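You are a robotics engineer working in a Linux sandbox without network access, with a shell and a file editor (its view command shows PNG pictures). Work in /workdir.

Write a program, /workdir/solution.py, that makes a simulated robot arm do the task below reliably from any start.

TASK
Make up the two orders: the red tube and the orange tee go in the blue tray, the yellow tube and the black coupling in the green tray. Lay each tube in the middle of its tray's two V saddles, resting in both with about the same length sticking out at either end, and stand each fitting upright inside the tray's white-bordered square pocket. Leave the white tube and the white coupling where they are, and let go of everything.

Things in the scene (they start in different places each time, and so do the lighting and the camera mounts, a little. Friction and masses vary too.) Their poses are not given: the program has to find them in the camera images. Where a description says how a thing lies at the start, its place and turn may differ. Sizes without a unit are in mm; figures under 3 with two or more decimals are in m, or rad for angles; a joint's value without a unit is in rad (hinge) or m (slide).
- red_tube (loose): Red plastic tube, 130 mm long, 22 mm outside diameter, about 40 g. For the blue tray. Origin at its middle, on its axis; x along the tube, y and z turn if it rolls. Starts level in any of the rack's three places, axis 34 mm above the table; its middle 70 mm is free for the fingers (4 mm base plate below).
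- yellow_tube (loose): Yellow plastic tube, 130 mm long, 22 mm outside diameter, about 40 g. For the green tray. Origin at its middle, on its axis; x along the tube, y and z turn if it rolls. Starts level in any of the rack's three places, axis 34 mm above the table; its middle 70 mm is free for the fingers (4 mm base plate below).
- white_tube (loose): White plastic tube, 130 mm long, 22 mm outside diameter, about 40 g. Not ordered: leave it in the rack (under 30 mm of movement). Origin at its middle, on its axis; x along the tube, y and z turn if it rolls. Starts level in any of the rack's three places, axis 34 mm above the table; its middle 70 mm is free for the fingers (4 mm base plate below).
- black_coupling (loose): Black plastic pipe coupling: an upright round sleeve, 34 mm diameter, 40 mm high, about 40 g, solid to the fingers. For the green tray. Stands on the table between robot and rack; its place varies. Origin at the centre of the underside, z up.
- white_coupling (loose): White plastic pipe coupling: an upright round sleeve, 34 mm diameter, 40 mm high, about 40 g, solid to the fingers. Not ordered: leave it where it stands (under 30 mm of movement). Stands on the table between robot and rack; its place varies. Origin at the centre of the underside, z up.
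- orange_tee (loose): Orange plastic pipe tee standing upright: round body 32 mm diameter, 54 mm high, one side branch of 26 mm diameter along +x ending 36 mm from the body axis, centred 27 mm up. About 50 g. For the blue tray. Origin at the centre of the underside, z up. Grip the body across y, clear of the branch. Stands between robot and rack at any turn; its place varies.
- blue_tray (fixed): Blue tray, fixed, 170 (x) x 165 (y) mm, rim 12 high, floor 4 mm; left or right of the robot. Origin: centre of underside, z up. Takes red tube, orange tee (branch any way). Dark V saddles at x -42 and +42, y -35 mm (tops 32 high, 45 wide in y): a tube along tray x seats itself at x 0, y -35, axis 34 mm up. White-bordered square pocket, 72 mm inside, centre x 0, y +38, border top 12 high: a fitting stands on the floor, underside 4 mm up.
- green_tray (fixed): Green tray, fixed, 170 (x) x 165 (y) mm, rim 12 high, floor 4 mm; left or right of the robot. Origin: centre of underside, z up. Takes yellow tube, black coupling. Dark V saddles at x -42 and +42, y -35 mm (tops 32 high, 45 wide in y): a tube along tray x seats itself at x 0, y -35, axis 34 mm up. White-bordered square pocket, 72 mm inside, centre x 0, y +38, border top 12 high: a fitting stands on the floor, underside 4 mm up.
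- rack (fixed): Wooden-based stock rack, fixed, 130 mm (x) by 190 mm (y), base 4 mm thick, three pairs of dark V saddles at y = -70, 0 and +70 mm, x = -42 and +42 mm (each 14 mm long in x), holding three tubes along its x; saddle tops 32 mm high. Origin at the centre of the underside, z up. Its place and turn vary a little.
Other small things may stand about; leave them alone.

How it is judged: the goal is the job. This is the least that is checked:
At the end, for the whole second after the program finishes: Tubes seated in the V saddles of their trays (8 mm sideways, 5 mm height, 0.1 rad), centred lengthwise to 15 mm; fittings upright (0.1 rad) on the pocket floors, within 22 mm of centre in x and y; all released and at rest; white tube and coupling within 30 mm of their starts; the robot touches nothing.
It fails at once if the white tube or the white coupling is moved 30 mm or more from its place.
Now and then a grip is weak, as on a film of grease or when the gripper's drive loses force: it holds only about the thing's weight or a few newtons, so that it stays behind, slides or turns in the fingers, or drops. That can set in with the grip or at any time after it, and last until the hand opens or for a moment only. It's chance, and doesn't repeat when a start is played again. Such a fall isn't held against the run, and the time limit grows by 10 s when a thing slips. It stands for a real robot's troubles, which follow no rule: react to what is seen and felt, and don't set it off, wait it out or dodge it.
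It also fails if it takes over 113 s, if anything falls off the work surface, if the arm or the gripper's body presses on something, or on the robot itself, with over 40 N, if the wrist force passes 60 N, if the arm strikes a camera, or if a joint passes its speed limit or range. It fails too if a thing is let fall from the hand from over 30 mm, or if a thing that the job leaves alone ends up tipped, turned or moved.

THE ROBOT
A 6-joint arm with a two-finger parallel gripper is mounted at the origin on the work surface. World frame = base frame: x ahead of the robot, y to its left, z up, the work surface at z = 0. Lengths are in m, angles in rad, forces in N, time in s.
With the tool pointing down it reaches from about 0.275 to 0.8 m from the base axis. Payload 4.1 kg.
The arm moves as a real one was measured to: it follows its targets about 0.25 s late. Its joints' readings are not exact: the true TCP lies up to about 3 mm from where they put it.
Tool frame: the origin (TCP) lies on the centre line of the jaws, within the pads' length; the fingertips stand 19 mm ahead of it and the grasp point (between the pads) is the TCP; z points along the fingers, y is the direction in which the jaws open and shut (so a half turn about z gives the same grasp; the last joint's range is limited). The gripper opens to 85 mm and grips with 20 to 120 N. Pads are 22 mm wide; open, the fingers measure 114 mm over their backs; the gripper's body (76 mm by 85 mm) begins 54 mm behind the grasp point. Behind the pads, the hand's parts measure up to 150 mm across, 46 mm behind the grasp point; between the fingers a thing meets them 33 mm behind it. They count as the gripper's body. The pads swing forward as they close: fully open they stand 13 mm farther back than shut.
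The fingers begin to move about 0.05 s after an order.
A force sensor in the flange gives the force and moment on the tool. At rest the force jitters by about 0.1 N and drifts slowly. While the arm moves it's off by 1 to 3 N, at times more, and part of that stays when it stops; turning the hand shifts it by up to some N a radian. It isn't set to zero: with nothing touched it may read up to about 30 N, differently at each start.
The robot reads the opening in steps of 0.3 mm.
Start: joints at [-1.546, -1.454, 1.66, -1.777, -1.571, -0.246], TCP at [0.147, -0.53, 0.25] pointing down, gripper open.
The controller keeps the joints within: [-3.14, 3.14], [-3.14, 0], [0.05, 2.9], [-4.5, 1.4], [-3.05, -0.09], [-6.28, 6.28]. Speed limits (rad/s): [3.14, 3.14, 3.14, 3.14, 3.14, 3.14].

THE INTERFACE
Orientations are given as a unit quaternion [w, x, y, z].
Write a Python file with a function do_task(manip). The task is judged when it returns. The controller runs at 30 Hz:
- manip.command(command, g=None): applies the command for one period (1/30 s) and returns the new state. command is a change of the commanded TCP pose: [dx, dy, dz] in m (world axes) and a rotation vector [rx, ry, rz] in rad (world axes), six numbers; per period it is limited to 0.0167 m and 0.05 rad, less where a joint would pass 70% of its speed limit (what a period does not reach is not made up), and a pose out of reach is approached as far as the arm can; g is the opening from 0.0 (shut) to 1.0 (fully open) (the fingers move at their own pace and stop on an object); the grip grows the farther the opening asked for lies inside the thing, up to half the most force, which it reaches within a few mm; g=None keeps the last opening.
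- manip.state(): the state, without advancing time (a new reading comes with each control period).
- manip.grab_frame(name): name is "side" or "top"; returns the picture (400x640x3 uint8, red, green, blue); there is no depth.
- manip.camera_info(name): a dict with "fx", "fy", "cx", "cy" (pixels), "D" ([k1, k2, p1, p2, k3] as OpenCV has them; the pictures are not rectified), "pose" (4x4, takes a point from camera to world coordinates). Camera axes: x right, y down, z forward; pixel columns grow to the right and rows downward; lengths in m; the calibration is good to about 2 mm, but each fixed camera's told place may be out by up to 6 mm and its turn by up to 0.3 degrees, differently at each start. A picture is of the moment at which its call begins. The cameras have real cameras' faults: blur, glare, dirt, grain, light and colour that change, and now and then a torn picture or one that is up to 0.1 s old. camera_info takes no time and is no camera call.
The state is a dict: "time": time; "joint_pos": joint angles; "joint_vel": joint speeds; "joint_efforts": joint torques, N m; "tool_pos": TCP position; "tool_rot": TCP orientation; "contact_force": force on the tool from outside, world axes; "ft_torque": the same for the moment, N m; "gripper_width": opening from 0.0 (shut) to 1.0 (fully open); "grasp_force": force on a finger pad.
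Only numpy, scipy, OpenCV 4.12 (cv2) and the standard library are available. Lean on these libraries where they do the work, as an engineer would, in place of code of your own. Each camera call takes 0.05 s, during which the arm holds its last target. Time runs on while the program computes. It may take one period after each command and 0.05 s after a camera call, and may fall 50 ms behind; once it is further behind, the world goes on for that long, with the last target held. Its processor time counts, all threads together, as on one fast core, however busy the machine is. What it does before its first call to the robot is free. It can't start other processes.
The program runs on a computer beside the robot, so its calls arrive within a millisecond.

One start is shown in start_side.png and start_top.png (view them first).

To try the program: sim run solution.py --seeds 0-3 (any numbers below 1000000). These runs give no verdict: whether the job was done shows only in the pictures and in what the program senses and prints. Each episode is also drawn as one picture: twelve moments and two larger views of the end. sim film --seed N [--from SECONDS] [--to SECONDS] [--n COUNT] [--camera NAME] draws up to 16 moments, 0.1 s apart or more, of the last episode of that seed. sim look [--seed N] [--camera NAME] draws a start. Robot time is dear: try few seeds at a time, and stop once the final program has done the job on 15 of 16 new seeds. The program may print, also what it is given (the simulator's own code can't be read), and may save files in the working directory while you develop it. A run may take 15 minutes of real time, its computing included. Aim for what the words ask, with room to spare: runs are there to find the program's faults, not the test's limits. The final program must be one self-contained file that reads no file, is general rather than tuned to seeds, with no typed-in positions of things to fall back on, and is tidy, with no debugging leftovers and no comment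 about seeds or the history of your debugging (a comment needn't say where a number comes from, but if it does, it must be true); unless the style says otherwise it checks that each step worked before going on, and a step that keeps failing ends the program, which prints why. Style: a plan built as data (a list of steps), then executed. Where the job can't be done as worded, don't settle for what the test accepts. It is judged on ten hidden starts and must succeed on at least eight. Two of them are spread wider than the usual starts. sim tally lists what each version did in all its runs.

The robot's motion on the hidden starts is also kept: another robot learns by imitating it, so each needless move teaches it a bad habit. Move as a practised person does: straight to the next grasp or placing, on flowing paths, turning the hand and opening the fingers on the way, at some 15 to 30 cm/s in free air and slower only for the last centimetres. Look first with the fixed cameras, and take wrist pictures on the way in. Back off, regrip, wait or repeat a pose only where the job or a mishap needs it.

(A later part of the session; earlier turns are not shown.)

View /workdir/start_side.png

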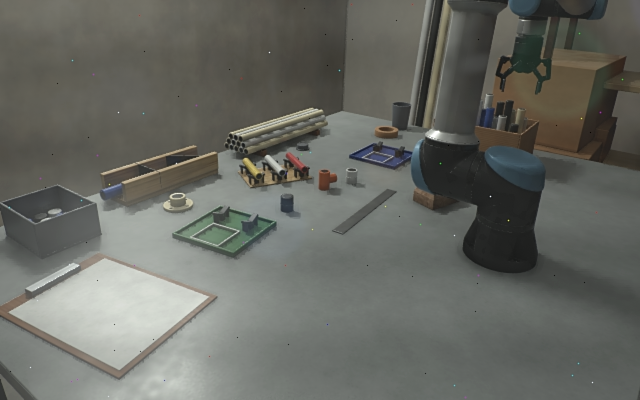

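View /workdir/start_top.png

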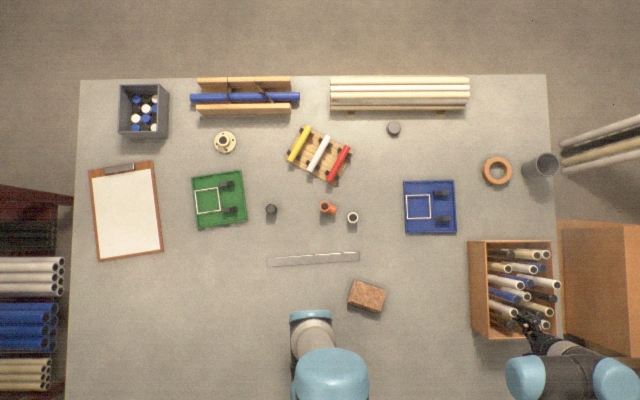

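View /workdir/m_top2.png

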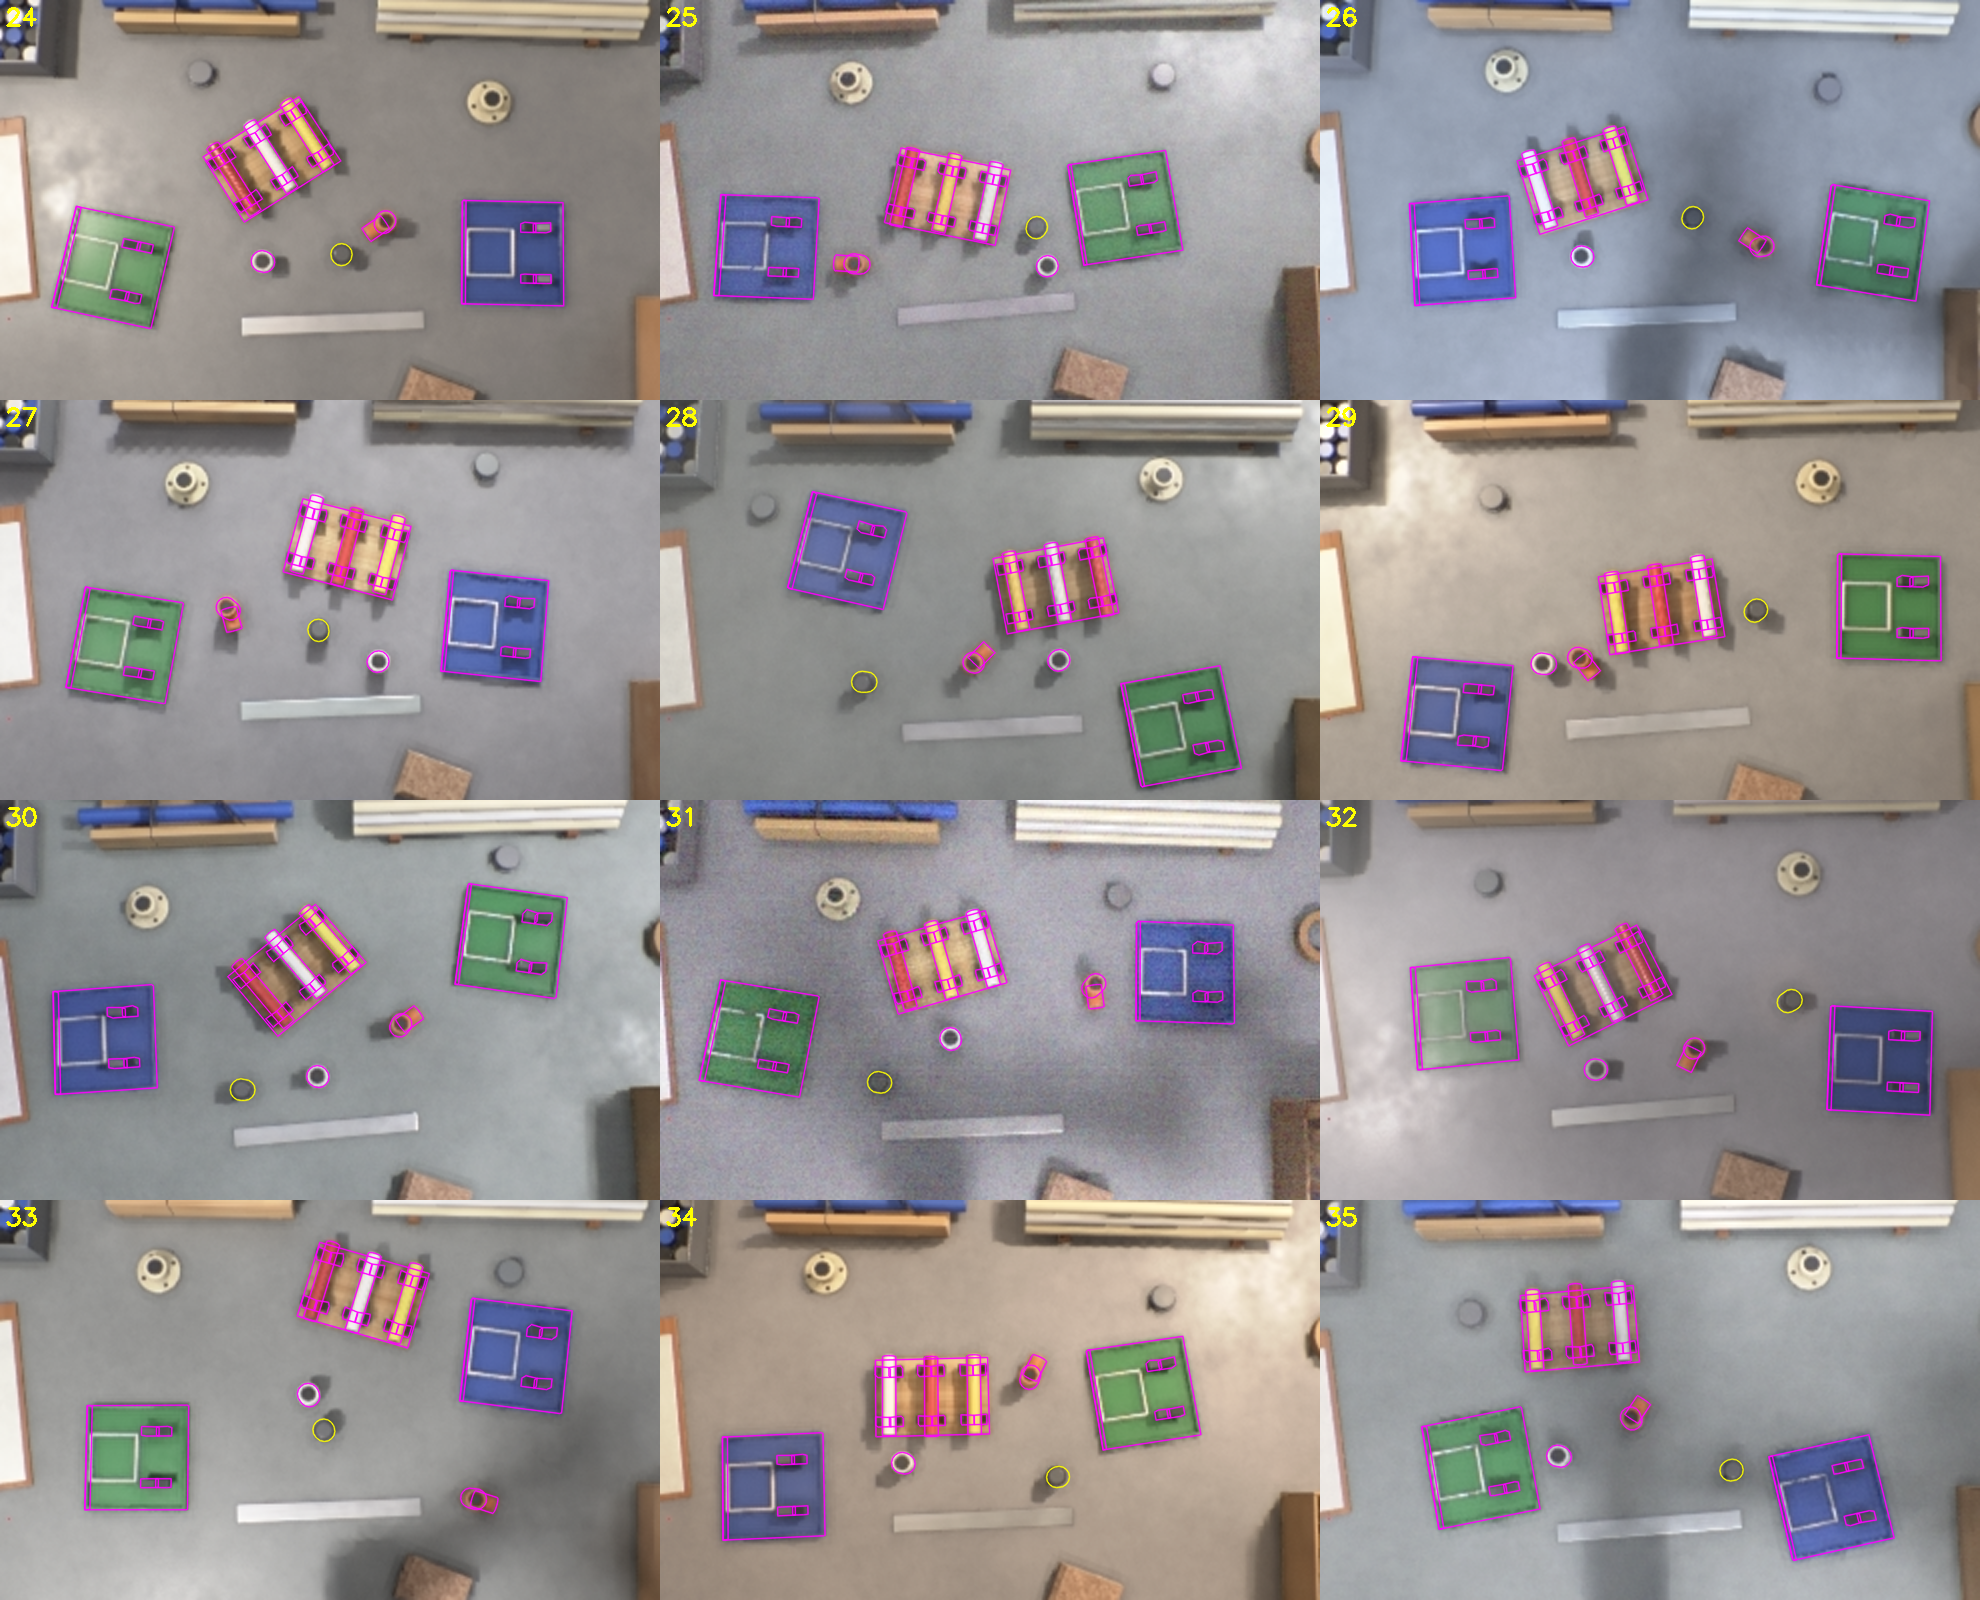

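```bash
cd /workdir; python3 - <<'E'
s=open('vis.py').read()
def rep(a,b):
    global s
    assert a in s,a
    s=s.replace(a,b)
a=s.index('def nudged');b=s.index('def find_tee')
s=s[:a]+'''def along_sight(thing, camera):
    """A thing at a row of places nearer to and farther from a camera."""
    away = turn(heading(thing.pos - camera.pos)).apply(X)
    return [replace(thing, pos=thing.pos + step * away) for step in np.arange(-0.020, 0.036, 0.004)]


'''+s[b:]
rep("nudged(replace(blob, shadow=shadow))","along_sight(replace(blob, shadow=shadow), side.camera)")
rep("sum(patch.cost(pose) for patch in patches))","np.prod([patch.cost(pose) for patch in patches]))")
rep("return np.sum(self.residual(thing) ** 2)","return np.sum(self.residual(thing) ** 2) + 0.02")
rep("(self.cost(thing) + 0.02) / (self.cost(None) + 0.02)","self.cost(thing) / self.cost(None)")
rep('''[list(freedoms)]
''','''[list(freedoms)]
    noises = [np.sqrt(patch.cost(thing) / len(patch.features)) for patch in patches]
''')
rep("[patch.residual(moved) for patch in patches] + [0.01 * x]","[patch.residual(moved) / noise for patch, noise in zip(patches, noises)] + [0.2 * x]")
rep('''        thing = fit(views, replace(scene[name], shadow=shadow), known, PLANAR if name == "orange_tee" else SLIDE)
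''','''        thing = replace(scene[name], shadow=shadow)
        if name == "orange_tee":
            thing = fit(views, likeliest(views, spun(thing), known), known, PLANAR)
        else:
            thing = fit(views, thing, known, SLIDE)
''')
open('vis.py','w').write(s)
t=open('tv.py').read().replace("[(x[0][:2],np.array(x[1:],float).round(2).tolist()) for x in V.DBG],","'best %.2f'%max(x[4] for x in V.DBG if x[0]=='bl'),'rival %.2f'%max([0]+[x[4] for x in V.DBG if x[0]=='bl' and np.hypot(*(np.array(x[5:])-sc['black_coupling'].pos[:2]*1e3))>8]),")
open('tv.py','w').write(t)
E
python3 tv.py 0 72 | tr -d ",'" | head -72
```

View /workdir/m_top5.png

```text
0 0.94s best 1.96 rival 0.00 res 0.28 [[0.7 1.5] [0.2 1.0] [1.3 1.2]]
1 0.94s best 1.34 rival 0.09 res 0.21 [[0.8 1.6] [0.1 4.3] [1.0 2.2]]
2 0.93s best 1.76 rival 0.09 res 0.22 [[0.7 2.2] [0.2 3.5] [1.7 0.1]]
3 0.90s best 2.91 rival 0.00 res 0.33 [[0.9 1.6] [0.1 2.8] [0.3 0.8]]
4 0.88s best 2.28 rival 0.00 res 0.10 [[0.0 0.9] [0.1 1.5] [0.2 1.1]]
5 0.95s best 2.22 rival 0.16 res 0.19 [[0.4 0.9] [0.1 0.8] [1.3 0.6]]
6 0.94s best 2.07 rival 0.07 res 0.14 [[0.1 0.2] [0.1 2.1] [0.3 1.7]]
7 0.87s best 2.30 rival 0.00 res 0.18 [[0.4 1.6] [0.0 2.1] [0.9 0.6]]
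8 0.96s best 2.67 rival 0.04 res 0.10 [[0.3 1.2] [0.1 1.1] [0.6 0.5]]
9 0.91s best 2.38 rival 0.00 res 0.21 [[0.3 1.1] [0.4 1.2] [0.4 0.7]]
10 0.87s best 2.81 rival 0.00 res 0.17 [[0.6 0.5] [0.1 2.1] [0.8 1.4]]
11 0.88s best 1.81 rival 0.00 res 0.37 [[0.5 2.5] [0.3 2.5] [0.2 0.5]]
12 1.07s best 2.53 rival 0.67 res 0.28 [[0.6 0.7] [0.1 0.8] [0.8 0.7]]
13 0.91s best 2.46 rival 0.00 res 0.21 [[1.2 0.9] [0.2 1.5] [0.5 2.0]]
14 1.12s best 2.76 rival 0.32 res 0.39 [[0.3 2.9] [0.1 1.2] [1.1 2.1]]
15 1.06s best 1.21 rival 0.48 res 0.51 [[0.4 1.4] [0.1 1.1] [1.1 0.5]]
16 0.98s best 2.41 rival 0.06 res 0.15 [[0.3 1.0] [0.3 1.6] [0.9 1.8]]
17 0.92s best 2.40 rival 0.00 res 0.18 [[0.5 0.2] [0.2 1.9] [0.5 1.7]]
18 1.09s best 1.19 rival 0.09 res 0.15 [[0.5 1.5] [0.4 1.9] [1.0 1.9]]
19 1.05s best 2.64 rival 0.02 res 0.18 [[0.2 1.7] [0.1 3.5] [0.1 0.4]]
20 0.89s best 2.53 rival 0.06 res 0.16 [[0.4 0.8] [0.1 1.4] [0.6 0.6]]
21 0.82s best 2.56 rival 0.00 res 0.23 [[0.7 1.2] [0.1 1.8] [1.0 0.8]]
22 1.03s best 2.21 rival 0.13 res 0.27 [[0.6 0.3] [0.1 3.3] [0.4 1.3]]
23 0.87s best 2.33 rival 0.00 res 0.34 [[0.1 1.2] [0.2 1.4] [2.7 1.3]]
24 1.01s best 1.99 rival 0.09 res 0.09 [[0.4 3.2] [0.1 3.5] [0.6 1.8]]
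25 1.07s best 2.13 rival 0.20 res 0.48 [[0.2 0.3] [0.1 1.5] [0.4 2.6]]
26 0.88s best 2.61 rival 0.12 res 0.12 [[0.3 1.7] [0.1 1.4] [0.8 0.5]]
27 0.96s best 1.80 rival 0.10 res 0.13 [[0.9 2.6] [0.1 3.9] [0.4 1.5]]
28 0.98s best 1.84 rival 0.25 res 0.57 [[0.9 2.2] [0.1 2.9] [2.4 0.4]]
29 1.14s best 1.95 rival 0.38 res 0.21 [[0.5 1.9] [0.1 3.6] [0.9 2.8]]
30 1.01s best 1.72 rival 0.60 res 0.40 [[0.1 0.2] [0.1 2.3] [0.9 0.3]]
31 0.97s best 1.20 rival 0.08 res 0.40 [[0.1 1.0] [0.0 0.1] [0.9 1.8]]
32 0.92s best 2.60 rival 0.00 res 0.73 [[0.4 4.3] [0.2 3.5] [1.1 4.5]]
33 0.94s best 1.84 rival 0.00 res 0.17 [[0.4 1.0] [0.1 2.3] [1.5 1.3]]
34 1.11s best 1.84 rival 0.25 res 1.08 [[1.6 2.1] [0.4 1.5] [3.0 1.9]]
35 0.95s best 1.58 rival 0.03 res 0.22 [[0.7 0.9] [0.2 2.1] [0.8 2.2]]
36 1.02s best 1.68 rival 0.10 res 0.10 [[0.8 1.5] [0.1 1.6] [0.1 1.2]]
37 0.96s best 2.31 rival 0.14 res 0.17 [[0.3 0.8] [0.3 1.9] [1.3 0.8]]
38 1.13s best 2.56 rival 0.30 res 0.54 [[1.0 1.6] [0.1 0.6] [1.0 0.5]]
39 0.95s best 1.69 rival 0.04 res 0.28 [[0.6 1.5] [0.2 1.7] [0.8 0.8]]
40 0.93s best 2.63 rival 0.14 res 0.18 [[0.5 1.0] [0.1 3.0] [0.4 1.5]]
41 0.87s best 2.23 rival 0.00 res 0.24 [[0.2 1.0] [0.2 1.7] [1.4 0.6]]
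42 1.03s best 2.20 rival 0.65 res 0.43 [[1.0 1.0] [0.1 2.2] [0.5 1.7]]
43 0.99s best 1.78 rival 0.36 res 0.18 [[0.6 1.0] [0.2 2.9] [1.3 1.2]]
44 0.84s best 2.28 rival 0.00 res 0.24 [[0.4 1.5] [0.1 3.8] [0.2 0.3]]
45 1.03s best 1.76 rival 0.13 res 0.20 [[0.5 0.9] [0.4 1.6] [0.6 3.4]]
46 0.88s best 2.25 rival 0.00 res 0.11 [[0.4 0.5] [0.1 1.4] [0.5 1.7]]
47 0.99s best 1.89 rival 0.07 res 0.22 [[0.3 2.6] [0.1 4.3] [0.8 0.8]]
48 0.87s best 2.51 rival 0.00 res 0.19 [[0.2 0.4] [0.1 1.7] [0.8 0.7]]
49 0.90s best 2.39 rival 0.08 res 0.26 [[0.4 0.7] [0.1 2.5] [0.8 0.7]]
50 0.98s best 2.06 rival 0.10 res 0.28 [[0.2 0.5] [0.2 1.9] [0.2 0.9]]
51 0.98s best 1.93 rival 0.10 res 0.24 [[1.4 0.7] [0.2 1.3] [1.7 2.8]]
52 0.99s best 2.49 rival 0.18 res 0.26 [[0.4 0.6] [0.1 2.1] [1.5 0.8]]
53 0.88s best 2.84 rival 0.00 res 2.87 [[0.2 0.9] [0.2 1.2] [1.4 1.7]]
54 0.94s best 2.46 rival 0.03 res 0.36 [[0.1 0.3] [0.2 2.3] [0.1 2.3]]
55 0.94s best 2.29 rival 0.00 res 0.18 [[0.5 0.5] [0.2 1.5] [0.9 5.9]]
56 0.95s best 0.98 rival 0.08 res 0.16 [[1.1 1.2] [0.7 1.3] [3.0 17.1]]
57 0.95s best 2.68 rival 0.00 res 0.13 [[0.3 0.2] [0.2 1.3] [0.6 3.4]]
58 0.87s best 2.18 rival 0.00 res 0.53 [[0.4 3.2] [0.1 3.8] [0.3 4.8]]
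59 0.96s best 2.21 rival 0.08 res 0.17 [[0.3 2.7] [0.1 2.9] [0.5 0.6]]
60 1.06s best 2.79 rival 0.55 res 0.13 [[0.6 0.8] [0.2 2.2] [0.5 1.1]]
61 0.95s best 1.96 rival 0.05 res 0.09 [[0.9 1.9] [0.1 1.5] [1.8 1.0]]
62 1.02s best 1.57 rival 0.21 res 0.13 [[0.3 0.7] [0.1 1.5] [0.9 7.0]]
63 0.91s best 2.15 rival 0.04 res 0.28 [[0.2 0.5] [0.0 2.8] [0.1 1.2]]
64 0.92s best 2.39 rival 0.00 res 0.16 [[0.1 0.8] [0.1 3.0] [1.2 3.2]]
65 1.13s best 1.95 rival 0.54 res 0.21 [[0.0 0.1] [0.1 1.6] [0.6 0.4]]
66 0.89s best 1.53 rival 0.08 res 0.15 [[0.2 4.1] [0.1 2.9] [1.5 1.0]]
67 0.88s best 1.93 rival 0.00 res 0.17 [[0.4 0.6] [0.1 1.5] [1.6 1.6]]
68 1.06s best 2.05 rival 0.40 res 0.21 [[0.0 1.2] [0.1 3.6] [0.2 0.4]]
69 1.00s best 2.50 rival 0.90 res 0.51 [[1.0 1.1] [0.1 2.1] [0.6 0.6]]
70 1.08s best 2.30 rival 0.41 res 0.20 [[0.4 2.5] [0.2 2.5] [0.3 1.2]]
71 0.93s best 1.75 rival 0.00 res 0.42 [[0.6 0.6] [0.1 2.2] [0.7 2.7]]
```

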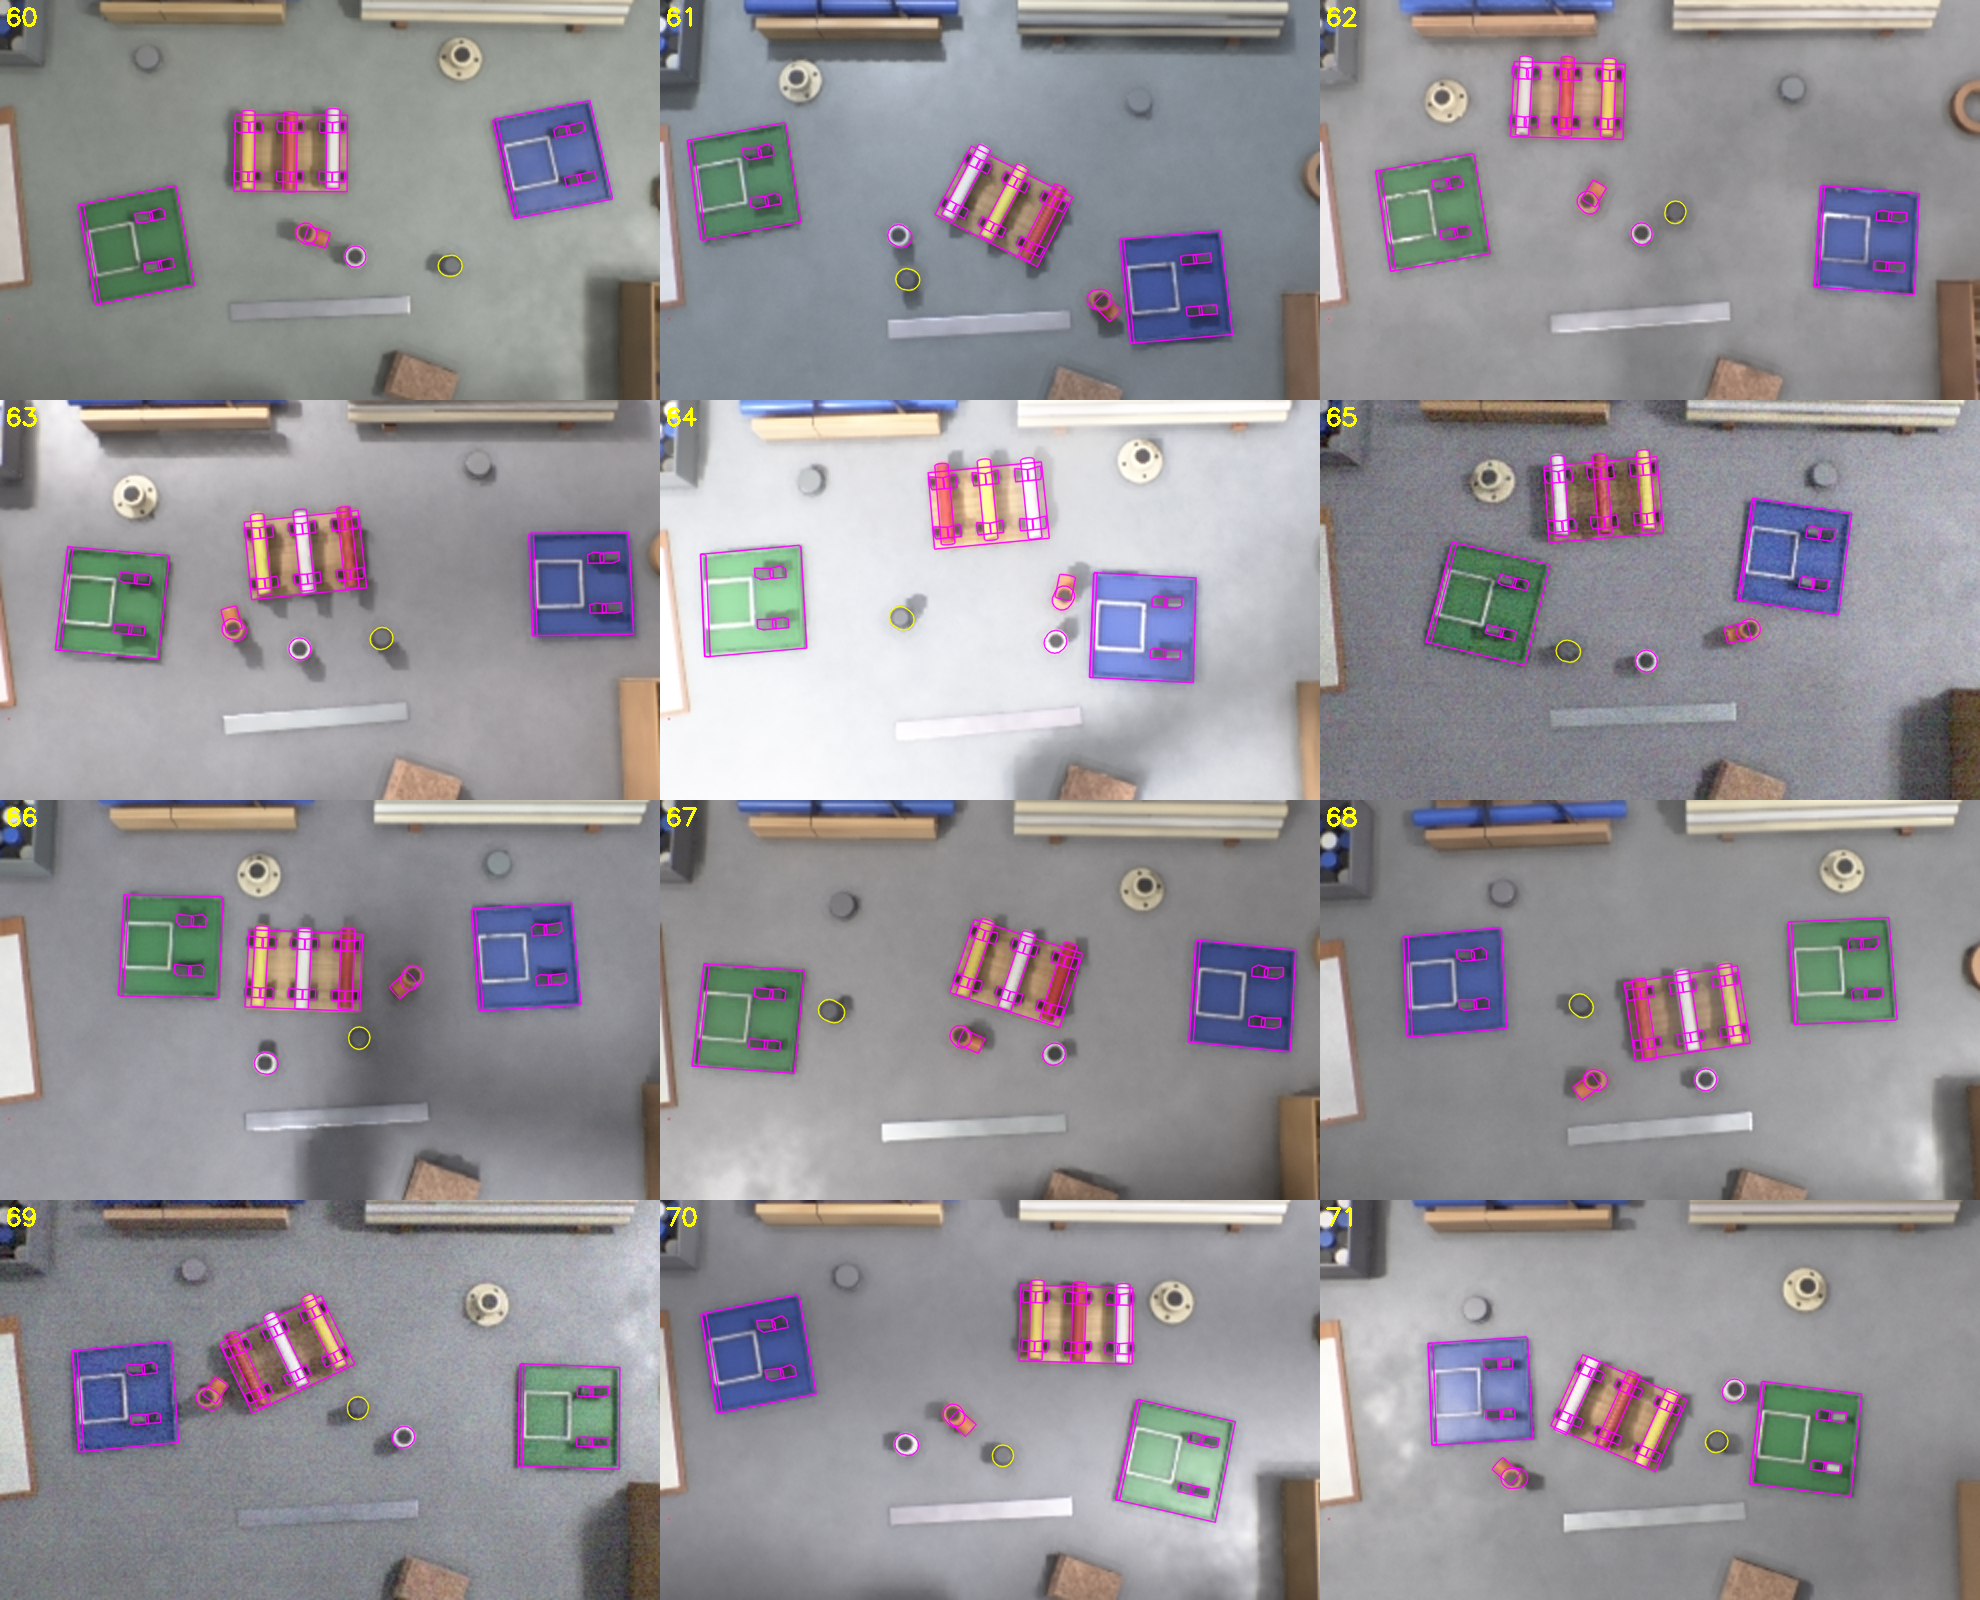

